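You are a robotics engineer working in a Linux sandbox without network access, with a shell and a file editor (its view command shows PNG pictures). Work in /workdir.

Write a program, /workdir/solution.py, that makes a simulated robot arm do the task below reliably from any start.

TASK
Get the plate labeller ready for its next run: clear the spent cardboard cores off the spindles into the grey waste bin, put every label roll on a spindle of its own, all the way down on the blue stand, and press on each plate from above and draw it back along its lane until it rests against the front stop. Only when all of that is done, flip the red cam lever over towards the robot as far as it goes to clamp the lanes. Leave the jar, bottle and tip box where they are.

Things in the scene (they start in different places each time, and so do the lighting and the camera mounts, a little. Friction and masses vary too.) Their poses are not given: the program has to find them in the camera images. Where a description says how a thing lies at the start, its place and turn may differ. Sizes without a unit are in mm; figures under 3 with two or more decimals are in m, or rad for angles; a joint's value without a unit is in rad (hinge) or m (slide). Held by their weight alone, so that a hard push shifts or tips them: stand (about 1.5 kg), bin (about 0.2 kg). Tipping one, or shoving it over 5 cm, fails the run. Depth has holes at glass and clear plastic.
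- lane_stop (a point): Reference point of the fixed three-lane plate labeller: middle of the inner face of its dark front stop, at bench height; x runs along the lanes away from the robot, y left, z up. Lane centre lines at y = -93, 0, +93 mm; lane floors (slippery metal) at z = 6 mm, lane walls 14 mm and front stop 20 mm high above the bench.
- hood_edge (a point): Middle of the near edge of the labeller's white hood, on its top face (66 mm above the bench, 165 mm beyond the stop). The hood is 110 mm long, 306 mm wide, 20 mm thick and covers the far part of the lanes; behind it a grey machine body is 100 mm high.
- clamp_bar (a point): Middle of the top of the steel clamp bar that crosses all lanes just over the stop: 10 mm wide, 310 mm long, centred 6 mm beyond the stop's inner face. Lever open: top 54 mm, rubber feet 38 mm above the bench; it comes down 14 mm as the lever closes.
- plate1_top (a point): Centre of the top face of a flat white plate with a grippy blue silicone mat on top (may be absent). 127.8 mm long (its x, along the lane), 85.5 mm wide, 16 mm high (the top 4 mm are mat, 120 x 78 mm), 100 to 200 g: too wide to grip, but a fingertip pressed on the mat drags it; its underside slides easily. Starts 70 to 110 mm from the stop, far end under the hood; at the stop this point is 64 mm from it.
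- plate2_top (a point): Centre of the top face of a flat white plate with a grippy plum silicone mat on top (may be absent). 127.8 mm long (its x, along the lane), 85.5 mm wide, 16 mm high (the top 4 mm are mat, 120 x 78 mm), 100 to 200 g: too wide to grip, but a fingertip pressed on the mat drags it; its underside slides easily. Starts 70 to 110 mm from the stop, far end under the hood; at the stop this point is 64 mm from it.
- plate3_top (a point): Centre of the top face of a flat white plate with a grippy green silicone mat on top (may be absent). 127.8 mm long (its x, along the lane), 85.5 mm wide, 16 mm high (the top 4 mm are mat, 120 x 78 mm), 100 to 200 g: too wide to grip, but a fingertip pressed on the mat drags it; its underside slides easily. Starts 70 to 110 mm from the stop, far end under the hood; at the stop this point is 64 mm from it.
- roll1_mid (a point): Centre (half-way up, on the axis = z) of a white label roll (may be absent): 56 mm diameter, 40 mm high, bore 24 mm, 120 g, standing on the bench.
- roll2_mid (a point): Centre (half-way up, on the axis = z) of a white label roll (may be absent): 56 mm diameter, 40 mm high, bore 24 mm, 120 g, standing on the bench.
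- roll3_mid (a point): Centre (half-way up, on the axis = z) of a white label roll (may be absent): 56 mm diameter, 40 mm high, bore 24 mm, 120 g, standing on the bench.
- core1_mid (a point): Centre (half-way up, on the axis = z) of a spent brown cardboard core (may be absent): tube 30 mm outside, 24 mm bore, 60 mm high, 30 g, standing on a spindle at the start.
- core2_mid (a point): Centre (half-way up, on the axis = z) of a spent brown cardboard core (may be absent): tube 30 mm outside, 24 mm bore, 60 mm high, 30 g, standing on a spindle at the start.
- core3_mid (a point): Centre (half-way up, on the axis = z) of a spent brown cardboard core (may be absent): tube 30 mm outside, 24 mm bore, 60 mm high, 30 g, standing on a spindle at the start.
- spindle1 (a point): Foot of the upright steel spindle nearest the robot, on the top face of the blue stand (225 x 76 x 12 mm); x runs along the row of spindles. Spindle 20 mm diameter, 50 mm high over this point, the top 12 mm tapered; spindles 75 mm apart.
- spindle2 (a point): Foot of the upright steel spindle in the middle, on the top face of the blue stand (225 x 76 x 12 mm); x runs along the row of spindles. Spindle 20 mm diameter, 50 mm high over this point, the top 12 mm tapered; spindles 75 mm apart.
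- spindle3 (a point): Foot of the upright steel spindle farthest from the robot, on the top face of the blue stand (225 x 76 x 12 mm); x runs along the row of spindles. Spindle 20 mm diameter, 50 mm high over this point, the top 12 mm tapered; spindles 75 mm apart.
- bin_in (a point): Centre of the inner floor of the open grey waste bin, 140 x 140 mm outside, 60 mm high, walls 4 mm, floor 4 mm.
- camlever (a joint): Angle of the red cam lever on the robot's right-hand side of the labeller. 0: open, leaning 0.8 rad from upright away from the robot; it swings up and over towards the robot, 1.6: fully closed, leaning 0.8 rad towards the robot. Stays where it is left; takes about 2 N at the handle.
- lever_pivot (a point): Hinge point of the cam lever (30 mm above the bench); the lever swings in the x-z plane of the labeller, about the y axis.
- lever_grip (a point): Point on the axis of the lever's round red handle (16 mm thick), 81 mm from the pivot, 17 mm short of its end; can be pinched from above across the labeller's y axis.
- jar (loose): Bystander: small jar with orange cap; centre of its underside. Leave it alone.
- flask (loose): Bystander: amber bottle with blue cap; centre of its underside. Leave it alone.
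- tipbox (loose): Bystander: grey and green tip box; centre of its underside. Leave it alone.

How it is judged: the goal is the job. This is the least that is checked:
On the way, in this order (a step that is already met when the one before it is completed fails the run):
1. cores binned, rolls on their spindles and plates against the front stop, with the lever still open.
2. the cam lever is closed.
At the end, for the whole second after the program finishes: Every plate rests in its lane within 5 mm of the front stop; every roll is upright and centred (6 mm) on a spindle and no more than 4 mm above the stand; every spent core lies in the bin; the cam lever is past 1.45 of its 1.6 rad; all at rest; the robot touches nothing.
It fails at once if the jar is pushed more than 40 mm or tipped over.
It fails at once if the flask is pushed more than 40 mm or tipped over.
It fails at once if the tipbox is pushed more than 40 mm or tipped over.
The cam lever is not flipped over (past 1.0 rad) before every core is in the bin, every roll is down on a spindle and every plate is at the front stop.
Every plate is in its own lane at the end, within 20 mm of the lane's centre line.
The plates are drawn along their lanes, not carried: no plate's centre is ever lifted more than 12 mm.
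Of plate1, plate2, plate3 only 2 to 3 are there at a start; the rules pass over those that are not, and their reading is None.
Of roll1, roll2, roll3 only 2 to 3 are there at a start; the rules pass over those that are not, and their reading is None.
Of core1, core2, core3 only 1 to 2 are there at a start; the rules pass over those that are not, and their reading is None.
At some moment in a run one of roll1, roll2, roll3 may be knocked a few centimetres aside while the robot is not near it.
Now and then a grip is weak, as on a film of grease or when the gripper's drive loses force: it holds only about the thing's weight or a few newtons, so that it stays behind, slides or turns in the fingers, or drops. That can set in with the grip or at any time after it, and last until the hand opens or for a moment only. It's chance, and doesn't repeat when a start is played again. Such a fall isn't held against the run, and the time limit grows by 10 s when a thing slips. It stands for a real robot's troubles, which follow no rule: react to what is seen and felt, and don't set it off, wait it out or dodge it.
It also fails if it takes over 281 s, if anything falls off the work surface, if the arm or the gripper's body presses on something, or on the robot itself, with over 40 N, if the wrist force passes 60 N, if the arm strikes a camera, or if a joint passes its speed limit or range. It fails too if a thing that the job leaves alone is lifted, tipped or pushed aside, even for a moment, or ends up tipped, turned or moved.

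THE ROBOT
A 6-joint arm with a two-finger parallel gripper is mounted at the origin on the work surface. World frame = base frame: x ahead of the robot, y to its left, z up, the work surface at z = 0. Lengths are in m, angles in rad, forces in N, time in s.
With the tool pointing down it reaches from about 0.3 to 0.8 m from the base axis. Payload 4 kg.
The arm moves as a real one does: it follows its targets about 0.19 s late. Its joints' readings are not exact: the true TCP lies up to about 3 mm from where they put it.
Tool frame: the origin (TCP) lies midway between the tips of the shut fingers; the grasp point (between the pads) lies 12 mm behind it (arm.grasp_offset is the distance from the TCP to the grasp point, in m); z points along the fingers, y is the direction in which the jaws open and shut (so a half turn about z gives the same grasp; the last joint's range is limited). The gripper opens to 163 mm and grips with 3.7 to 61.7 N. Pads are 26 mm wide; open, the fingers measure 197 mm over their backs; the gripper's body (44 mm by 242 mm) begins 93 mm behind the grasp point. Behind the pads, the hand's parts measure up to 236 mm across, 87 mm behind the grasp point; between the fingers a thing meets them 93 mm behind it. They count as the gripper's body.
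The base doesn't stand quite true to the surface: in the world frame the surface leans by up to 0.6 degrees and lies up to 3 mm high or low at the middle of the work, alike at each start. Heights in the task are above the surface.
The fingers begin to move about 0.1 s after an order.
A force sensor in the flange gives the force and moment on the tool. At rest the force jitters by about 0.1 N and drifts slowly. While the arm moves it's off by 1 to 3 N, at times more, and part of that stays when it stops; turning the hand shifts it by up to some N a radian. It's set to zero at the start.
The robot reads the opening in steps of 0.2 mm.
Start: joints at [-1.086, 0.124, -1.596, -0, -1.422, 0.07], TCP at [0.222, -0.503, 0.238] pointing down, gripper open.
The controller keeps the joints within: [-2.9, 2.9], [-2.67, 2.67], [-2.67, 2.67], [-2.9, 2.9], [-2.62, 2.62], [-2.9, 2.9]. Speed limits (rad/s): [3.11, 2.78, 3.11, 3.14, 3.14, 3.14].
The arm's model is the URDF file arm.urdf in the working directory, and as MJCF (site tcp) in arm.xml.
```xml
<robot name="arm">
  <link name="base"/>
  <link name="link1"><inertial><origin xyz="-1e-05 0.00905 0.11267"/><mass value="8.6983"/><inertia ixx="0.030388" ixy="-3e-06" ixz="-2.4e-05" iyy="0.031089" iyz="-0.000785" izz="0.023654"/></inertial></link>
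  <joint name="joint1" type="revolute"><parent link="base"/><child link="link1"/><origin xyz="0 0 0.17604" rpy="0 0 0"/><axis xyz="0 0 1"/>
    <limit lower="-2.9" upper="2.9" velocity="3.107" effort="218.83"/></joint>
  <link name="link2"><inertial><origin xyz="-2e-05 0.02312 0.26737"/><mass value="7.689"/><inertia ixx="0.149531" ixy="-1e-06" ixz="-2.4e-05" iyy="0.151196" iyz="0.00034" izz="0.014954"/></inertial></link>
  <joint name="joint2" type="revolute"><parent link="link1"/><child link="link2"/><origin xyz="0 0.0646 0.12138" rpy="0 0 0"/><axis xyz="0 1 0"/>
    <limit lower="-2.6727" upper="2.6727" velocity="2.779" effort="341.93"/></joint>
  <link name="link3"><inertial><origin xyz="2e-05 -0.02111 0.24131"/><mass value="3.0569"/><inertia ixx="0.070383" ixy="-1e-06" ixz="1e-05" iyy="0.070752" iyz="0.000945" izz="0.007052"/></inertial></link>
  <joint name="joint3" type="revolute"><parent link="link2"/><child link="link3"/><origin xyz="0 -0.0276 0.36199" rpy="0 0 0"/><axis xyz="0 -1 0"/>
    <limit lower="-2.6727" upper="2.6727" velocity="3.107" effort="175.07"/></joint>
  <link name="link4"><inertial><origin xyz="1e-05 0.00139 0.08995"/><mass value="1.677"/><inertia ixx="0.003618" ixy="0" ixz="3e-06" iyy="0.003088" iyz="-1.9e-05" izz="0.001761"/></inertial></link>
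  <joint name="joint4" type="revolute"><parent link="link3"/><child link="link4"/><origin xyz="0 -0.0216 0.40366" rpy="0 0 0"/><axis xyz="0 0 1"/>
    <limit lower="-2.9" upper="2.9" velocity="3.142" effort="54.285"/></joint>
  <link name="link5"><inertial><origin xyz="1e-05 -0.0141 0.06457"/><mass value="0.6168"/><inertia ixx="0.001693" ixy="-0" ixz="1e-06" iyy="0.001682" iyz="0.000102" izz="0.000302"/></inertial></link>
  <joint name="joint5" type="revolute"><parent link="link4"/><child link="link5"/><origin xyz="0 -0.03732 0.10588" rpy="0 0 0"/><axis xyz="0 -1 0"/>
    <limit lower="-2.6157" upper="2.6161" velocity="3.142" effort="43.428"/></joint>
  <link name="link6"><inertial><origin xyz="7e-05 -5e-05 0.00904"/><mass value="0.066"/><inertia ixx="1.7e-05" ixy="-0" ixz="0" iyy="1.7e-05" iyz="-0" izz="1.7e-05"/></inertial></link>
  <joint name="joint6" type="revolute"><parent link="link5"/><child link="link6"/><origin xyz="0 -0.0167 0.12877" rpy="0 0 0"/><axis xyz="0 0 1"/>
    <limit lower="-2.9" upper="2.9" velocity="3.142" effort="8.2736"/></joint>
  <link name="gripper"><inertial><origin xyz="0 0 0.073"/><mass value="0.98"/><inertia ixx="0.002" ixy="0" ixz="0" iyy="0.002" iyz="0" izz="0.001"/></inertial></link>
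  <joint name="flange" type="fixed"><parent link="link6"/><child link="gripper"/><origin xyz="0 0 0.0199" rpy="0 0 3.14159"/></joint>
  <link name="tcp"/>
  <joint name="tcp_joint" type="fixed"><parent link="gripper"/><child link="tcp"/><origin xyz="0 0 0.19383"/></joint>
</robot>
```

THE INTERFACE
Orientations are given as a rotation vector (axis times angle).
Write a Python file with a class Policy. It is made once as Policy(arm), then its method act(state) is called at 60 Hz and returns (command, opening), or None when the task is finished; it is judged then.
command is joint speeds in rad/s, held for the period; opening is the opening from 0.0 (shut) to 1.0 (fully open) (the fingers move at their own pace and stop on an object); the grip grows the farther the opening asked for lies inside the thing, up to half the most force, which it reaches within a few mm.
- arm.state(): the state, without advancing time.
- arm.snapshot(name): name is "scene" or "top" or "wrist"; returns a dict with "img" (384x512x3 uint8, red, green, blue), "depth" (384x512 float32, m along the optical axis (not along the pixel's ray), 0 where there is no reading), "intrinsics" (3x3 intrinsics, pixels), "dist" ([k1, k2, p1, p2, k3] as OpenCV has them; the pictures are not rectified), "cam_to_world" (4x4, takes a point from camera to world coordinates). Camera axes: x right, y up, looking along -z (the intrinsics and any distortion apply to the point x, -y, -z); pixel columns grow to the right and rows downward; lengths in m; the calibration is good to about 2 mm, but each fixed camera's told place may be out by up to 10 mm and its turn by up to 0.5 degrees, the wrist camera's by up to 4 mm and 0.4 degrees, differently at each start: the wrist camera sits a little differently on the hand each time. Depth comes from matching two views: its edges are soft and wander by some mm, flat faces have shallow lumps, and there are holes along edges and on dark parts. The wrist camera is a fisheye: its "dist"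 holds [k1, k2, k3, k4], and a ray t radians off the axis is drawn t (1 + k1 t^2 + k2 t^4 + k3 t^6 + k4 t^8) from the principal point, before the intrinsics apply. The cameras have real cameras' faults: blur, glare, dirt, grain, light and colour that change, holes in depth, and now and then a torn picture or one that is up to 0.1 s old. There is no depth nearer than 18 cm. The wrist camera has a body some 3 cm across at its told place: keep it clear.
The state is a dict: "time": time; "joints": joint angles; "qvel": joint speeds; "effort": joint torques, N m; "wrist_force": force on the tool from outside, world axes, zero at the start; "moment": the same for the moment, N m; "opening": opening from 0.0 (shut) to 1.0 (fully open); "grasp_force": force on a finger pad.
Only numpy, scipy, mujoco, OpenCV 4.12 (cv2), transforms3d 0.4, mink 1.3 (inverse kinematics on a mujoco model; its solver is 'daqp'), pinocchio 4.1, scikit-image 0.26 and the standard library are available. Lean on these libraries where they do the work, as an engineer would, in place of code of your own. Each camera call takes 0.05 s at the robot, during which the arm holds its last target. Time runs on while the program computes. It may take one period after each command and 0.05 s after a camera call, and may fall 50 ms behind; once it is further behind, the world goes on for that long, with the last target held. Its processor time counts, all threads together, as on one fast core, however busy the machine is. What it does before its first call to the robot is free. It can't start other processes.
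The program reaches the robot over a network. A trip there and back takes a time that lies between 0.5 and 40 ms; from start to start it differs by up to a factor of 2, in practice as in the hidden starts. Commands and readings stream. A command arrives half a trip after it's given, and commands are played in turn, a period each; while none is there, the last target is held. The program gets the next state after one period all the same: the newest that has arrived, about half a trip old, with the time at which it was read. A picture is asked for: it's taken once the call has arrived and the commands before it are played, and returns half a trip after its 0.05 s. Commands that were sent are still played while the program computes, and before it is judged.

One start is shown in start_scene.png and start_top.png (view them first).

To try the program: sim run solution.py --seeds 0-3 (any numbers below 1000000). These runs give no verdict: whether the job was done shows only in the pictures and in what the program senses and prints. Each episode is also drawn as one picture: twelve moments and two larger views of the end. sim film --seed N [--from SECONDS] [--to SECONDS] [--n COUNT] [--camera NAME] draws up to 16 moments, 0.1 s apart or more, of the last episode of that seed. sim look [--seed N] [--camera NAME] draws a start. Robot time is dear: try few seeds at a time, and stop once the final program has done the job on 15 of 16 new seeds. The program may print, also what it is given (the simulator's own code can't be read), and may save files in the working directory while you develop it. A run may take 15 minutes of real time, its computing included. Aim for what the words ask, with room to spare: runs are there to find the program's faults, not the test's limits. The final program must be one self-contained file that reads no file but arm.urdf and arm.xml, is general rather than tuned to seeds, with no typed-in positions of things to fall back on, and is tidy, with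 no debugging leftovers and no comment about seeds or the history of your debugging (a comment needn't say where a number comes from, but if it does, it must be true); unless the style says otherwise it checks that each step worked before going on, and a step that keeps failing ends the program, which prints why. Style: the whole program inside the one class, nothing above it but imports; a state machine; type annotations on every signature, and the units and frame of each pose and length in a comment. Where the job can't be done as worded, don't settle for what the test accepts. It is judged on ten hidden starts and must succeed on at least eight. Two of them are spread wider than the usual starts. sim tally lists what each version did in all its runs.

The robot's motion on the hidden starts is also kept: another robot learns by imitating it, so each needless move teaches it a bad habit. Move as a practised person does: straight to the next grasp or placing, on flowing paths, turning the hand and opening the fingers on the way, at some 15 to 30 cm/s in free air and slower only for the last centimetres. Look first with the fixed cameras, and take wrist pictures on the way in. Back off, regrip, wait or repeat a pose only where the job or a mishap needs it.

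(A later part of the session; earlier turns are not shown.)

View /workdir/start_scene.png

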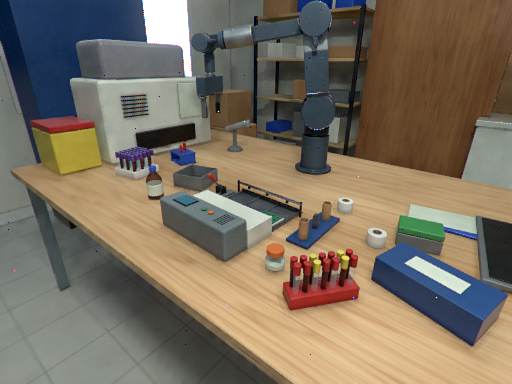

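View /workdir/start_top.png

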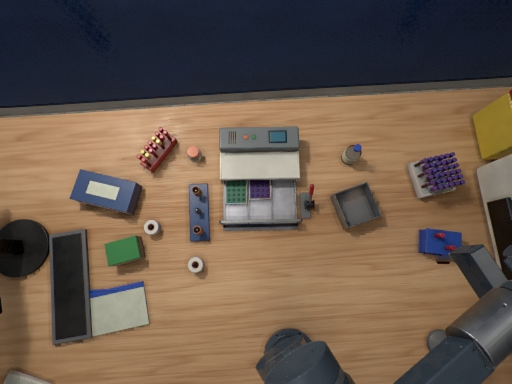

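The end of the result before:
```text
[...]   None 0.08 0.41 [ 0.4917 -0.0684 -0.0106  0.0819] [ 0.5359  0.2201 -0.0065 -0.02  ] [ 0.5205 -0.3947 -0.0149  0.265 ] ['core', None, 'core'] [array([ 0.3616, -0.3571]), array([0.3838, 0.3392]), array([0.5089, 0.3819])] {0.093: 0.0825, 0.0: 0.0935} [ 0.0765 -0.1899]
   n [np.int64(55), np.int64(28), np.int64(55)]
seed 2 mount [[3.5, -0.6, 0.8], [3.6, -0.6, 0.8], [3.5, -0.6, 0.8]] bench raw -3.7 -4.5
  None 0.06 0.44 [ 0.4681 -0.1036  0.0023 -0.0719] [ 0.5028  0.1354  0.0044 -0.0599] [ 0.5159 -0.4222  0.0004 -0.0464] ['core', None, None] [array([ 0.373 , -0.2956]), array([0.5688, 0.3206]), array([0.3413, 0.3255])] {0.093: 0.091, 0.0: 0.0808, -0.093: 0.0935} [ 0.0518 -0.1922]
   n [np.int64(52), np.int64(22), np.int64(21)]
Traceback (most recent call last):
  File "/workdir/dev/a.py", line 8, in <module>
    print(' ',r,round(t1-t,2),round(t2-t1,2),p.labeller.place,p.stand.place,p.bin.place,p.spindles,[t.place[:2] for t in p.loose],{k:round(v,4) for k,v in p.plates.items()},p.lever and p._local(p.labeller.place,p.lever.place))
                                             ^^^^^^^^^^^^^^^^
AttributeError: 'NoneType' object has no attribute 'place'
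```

```bash
cd /workdir; cat > dev/a.py <<'E'
from off import *
om=Policy._match
def m(self,shot,layers,place,base,reach,turns,cell):
    r=om(self,shot,layers,place,base,reach,turns,cell)
    if cell>0.0025: self.dbg.append((round(r[1],2),round(r[2],2)))
    return r
Policy._match=m
for i in range(8):
    d=load(f'data/s{i}.pkl'); p=Policy(Arm())
    for s in d['wrist']: w=shoot(p,s,'wrist',d['state'])
    print('seed',i,'mount',(np.array(p.mount_fixes)*1e3).round(1).tolist(),'bench raw',(plane(cloud(s))[0]@[0.27,-0.5,1]*1e3).round(1),(w.bench@[0.27,-0.5,1]*1e3).round(1))
    for s in d['top'][:3]:
        p=Policy(Arm()); p.dbg=[]; t=time.process_time(); sh=shoot(p,s,'top',d['state']); t1=time.process_time(); r=p._read_scene(sh); t2=time.process_time()
        print(' ',r,p.dbg)
        if r: cv2.imwrite('pics/a.png',cv2.resize(np.hstack([s['img'][...,::-1],hcol(sh.height)]),None,fx=1.8,fy=1.8)); continue
        print('   ',p.labeller.place,p.stand.place,p.bin.place,len(p.loose),[round(v,4) for k,v in p.plates.items()],p.lever and p._local(p.labeller.place,p.lever.place),len(p._handle_points(sh)),[int(np.count_nonzero((np.hypot(*(r:=p._around(sh,p._at(p.stand,x),.03,.03))[:,:2].T)<0.025)&(r[:,2]>0.035))) for x in p.SPINDLES])
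E
python dev/a.py
```

View /workdir/pics/a.png

```text
seed 0 mount [[3.0, -0.8, 2.5], [3.0, -0.8, 2.5], [3.0, -0.8, 2.5]] bench raw -3.1 -5.6
  None [(0.89, 0.94), (0.87, 0.93), (0.73, 0.85), (0.72, 0.84), (0.87, 0.94), (0.87, 0.91)]
    [ 0.5046 -0.0408  0.0001 -0.0847] [ 0.4964  0.2172  0.0021 -0.0104] [ 0.5247 -0.34   -0.0022 -0.1254] 2 [0.107, 0.1025] [ 0.079 -0.189] 41 [17, 62, 24]
  None [(0.92, 0.94), (0.88, 0.92), (0.76, 0.85), (0.76, 0.86), (0.84, 0.94), (0.84, 0.9)]
    [ 0.5049 -0.0407  0.0002 -0.0854] [ 0.4955  0.2174  0.0021 -0.0124] [ 0.5249 -0.3402 -0.002  -0.1241] 2 [0.1065, 0.1023] [ 0.0799 -0.1896] 39 [18, 58, 23]
  None [(0.91, 0.92), (0.88, 0.93), (0.74, 0.84), (0.73, 0.85), (0.83, 0.93), (0.83, 0.9)]
    [ 0.5053 -0.0408  0.     -0.0898] [ 0.4961  0.2169  0.002  -0.0179] [ 0.5255 -0.3399 -0.0023 -0.129 ] 2 [0.104, 0.102] [ 0.0781 -0.1867] 36 [17, 58, 21]
seed 1 mount [[2.1, 3.0, 2.2], [2.1, 3.2, 2.0], [2.1, 3.0, 2.2]] bench raw -5.1 -7.1
  None [(0.89, 0.92), (0.88, 0.92), (0.59, 0.79), (0.58, 0.79), (0.73, 0.96), (0.6, 0.87)]
    [ 0.4911 -0.0686 -0.0106  0.081 ] [ 0.5372  0.2204 -0.0065 -0.0433] [ 0.5208 -0.3948 -0.0151  0.1777] 3 [0.082, 0.093] [ 0.0819 -0.1912] 36 [58, 22, 60]
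  None [(0.89, 0.91), (0.87, 0.92), (0.6, 0.8), (0.59, 0.81), (0.74, 0.96), (0.69, 0.87)]
    [ 0.4917 -0.0684 -0.0106  0.0819] [ 0.5359  0.2201 -0.0065 -0.02  ] [ 0.5205 -0.3947 -0.0149  0.265 ] 3 [0.0825, 0.0935] [ 0.0765 -0.1899] 32 [55, 28, 55]
  None [(0.91, 0.93), (0.9, 0.93), (0.63, 0.79), (0.61, 0.8), (0.76, 0.96), (0.69, 0.87)]
    [ 0.4915 -0.0682 -0.0104  0.081 ] [ 0.5385  0.2208 -0.0063 -0.0266] [ 0.5216 -0.3943 -0.0146  0.2663] 3 [0.082, 0.093] [ 0.0748 -0.1891] 33 [57, 25, 57]
seed 2 mount [[3.5, -0.6, 0.8], [3.6, -0.6, 0.8], [3.5, -0.6, 0.8]] bench raw -3.7 -4.5
  None [(0.8, 0.93), (0.82, 0.86), (0.75, 0.85), (0.76, 0.85), (0.77, 0.89), (0.78, 0.87)]
    [ 0.4681 -0.1036  0.0023 -0.0719] [ 0.5028  0.1354  0.0044 -0.0599] [ 0.5159 -0.4222  0.0004 -0.0464] 3 [0.091, 0.0808, 0.0935] [ 0.0518 -0.1922] 34 [52, 22, 21]
  the bin is not to be seen [(0.87, 0.93), (0.85, 0.9), (0.77, 0.86), (0.78, 0.85), (0.74, 0.88), (0.31, 0.88)]
  fewer rolls, plates or cores are to be seen than there must be [(0.87, 0.93), (0.88, 0.91), (0.77, 0.84), (0.77, 0.82), (0.77, 0.93), (0.76, 0.86)]
seed 3 mount [[0.7, 0.3, 2.9], [0.7, 0.3, 2.9], [0.7, 0.3, 2.9]] bench raw -4.3 -6.8
  None [(0.87, 0.93), (0.88, 0.93), (0.59, 0.81), (0.57, 0.78), (0.81, 0.91), (0.78, 0.87)]
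    [ 0.5174 -0.0478  0.005   0.0118] [ 0.5743  0.1828  0.0055 -0.0342] [ 0.5977 -0.3456  0.0051  0.0755] 3 [0.09, 0.1025, 0.0748] [ 0.0789 -0.1888] 43 [51, 58, 24]
  the stand is not to be seen [(0.87, 0.93), (0.91, 0.94), (0.6, 0.82), (0.26, 0.84)]
  the stand is not to be seen [(0.88, 0.94), (0.88, 0.93), (0.59, 0.8), (0.26, 0.82)]
seed 4 mount [[-1.2, 0.4, -0.6], [-1.2, 0.4, -0.6], [-1.2, 0.4, -0.6]] bench raw -7.3 -6.8
  the bin is not to be seen [(0.9, 0.94), (0.88, 0.93), (0.59, 0.81), (0.58, 0.8), (0.67, 0.97), (0.38, 0.89)]
  the stand is not to be seen [(0.89, 0.95), (0.88, 0.93), (0.58, 0.83), (0.34, 0.92)]
  the bin is not to be seen [(0.87, 0.93), (0.87, 0.92), (0.57, 0.83), (0.55, 0.81), (0.67, 0.97), (0.37, 0.87)]
seed 5 mount [[-2.6, -0.8, 0.2], [-2.6, -0.8, 0.2], [-2.6, -0.8, 0.2]] bench raw -5.0 -5.2
  None [(0.78, 0.91), (0.88, 0.93), (0.77, 0.89), (0.76, 0.84), (0.83, 0.94), (0.82, 0.9)]
    [ 0.5281  0.0617 -0.004  -0.0465] [ 0.5459  0.2921 -0.0022 -0.0777] [ 0.5278 -0.3708 -0.007  -0.1095] 3 [0.0903, 0.0705, 0.0725] [ 0.0539 -0.1887] 29 [51, 20, 21]
  None [(0.79, 0.92), (0.87, 0.93), (0.76, 0.89), (0.74, 0.84), (0.79, 0.94), (0.79, 0.89)]
    [ 0.5273  0.0618 -0.0039 -0.0467] [ 0.5454  0.2914 -0.0022 -0.0763] [ 0.528  -0.3713 -0.007  -0.1151] 3 [0.091, 0.0723, 0.0735] [ 0.0582 -0.1905] 36 [55, 24, 20]
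  None [(0.77, 0.92), (0.9, 0.93), (0.73, 0.89), (0.71, 0.83), (0.8, 0.94), (0.81, 0.9)]
    [ 0.5278  0.0631 -0.0038 -0.0501] [ 0.5459  0.291  -0.0021 -0.0863] [ 0.5285 -0.3709 -0.0069 -0.1019] 3 [0.0908, 0.07, 0.0725] [ 0.0533 -0.1915] 28 [53, 20, 22]
seed 6 mount [[0.9, -1.0, 3.9], [1.0, -1.0, 3.9], [0.9, -1.0, 3.9]] bench raw -1.3 -5.1
  None [(0.85, 0.94), (0.88, 0.93), (0.6, 0.78), (0.59, 0.79), (0.84, 0.91), (0.84, 0.9)]
    [ 0.4994  0.0386 -0.002  -0.0179] [ 0.56    0.3045 -0.0015  0.0155] [ 0.6577 -0.2617 -0.0008  0.0338] 2 [0.0713, 0.0973] [ 0.0726 -0.1888] 36 [52, 56, 24]
  None [(0.86, 0.93), (0.86, 0.92), (0.62, 0.79), (0.6, 0.78), (0.79, 0.91), (0.81, 0.88)]
    [ 0.4989  0.0377 -0.0022 -0.0179] [ 0.5614  0.3051 -0.0018  0.0092] [ 0.6574 -0.2618 -0.001   0.0477] 2 [0.0715, 0.0988] [ 0.0809 -0.1887] 41 [55, 52, 20]
  None [(0.88, 0.94), (0.88, 0.93), (0.64, 0.78), (0.62, 0.79), (0.79, 0.87), (0.81, 0.88)]
    [ 0.4993  0.037  -0.0023 -0.0132] [ 0.5618  0.3062 -0.0017  0.0139] [ 0.6582 -0.2611 -0.0012  0.0464] 2 [0.072, 0.0978] [ 0.0794 -0.1887] 43 [46, 54, 24]
seed 7 mount [[0.8, 1.2, 2.5], [0.8, 1.2, 2.5], [0.8, 1.2, 2.5]] bench raw -2.7 -5.2
  None [(0.75, 0.91), (0.87, 0.92), (0.58, 0.83), (0.57, 0.8), (0.83, 0.95), (0.81, 0.88)]
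    [ 0.5382 -0.0018 -0.0001 -0.05  ] [0.521  0.2429 0.0009 0.0775] [ 0.5853 -0.4101 -0.0016 -0.1775] 3 [0.078, 0.104, 0.083] [ 0.0702 -0.1912] 39 [19, 59, 63]
  None [(0.76, 0.9), (0.86, 0.92), (0.61, 0.82), (0.59, 0.8), (0.79, 0.92), (0.79, 0.85)]
    [ 0.5387 -0.003   0.0002 -0.0467] [0.5204 0.2424 0.0014 0.0745] [ 0.5852 -0.4101 -0.0015 -0.1601] 3 [0.0785, 0.103, 0.0845] [ 0.072  -0.1894] 41 [15, 50, 54]
  the stand is not to be seen [(0.76, 0.9), (0.86, 0.91), (0.55, 0.83), (0.25, 0.86)]
```

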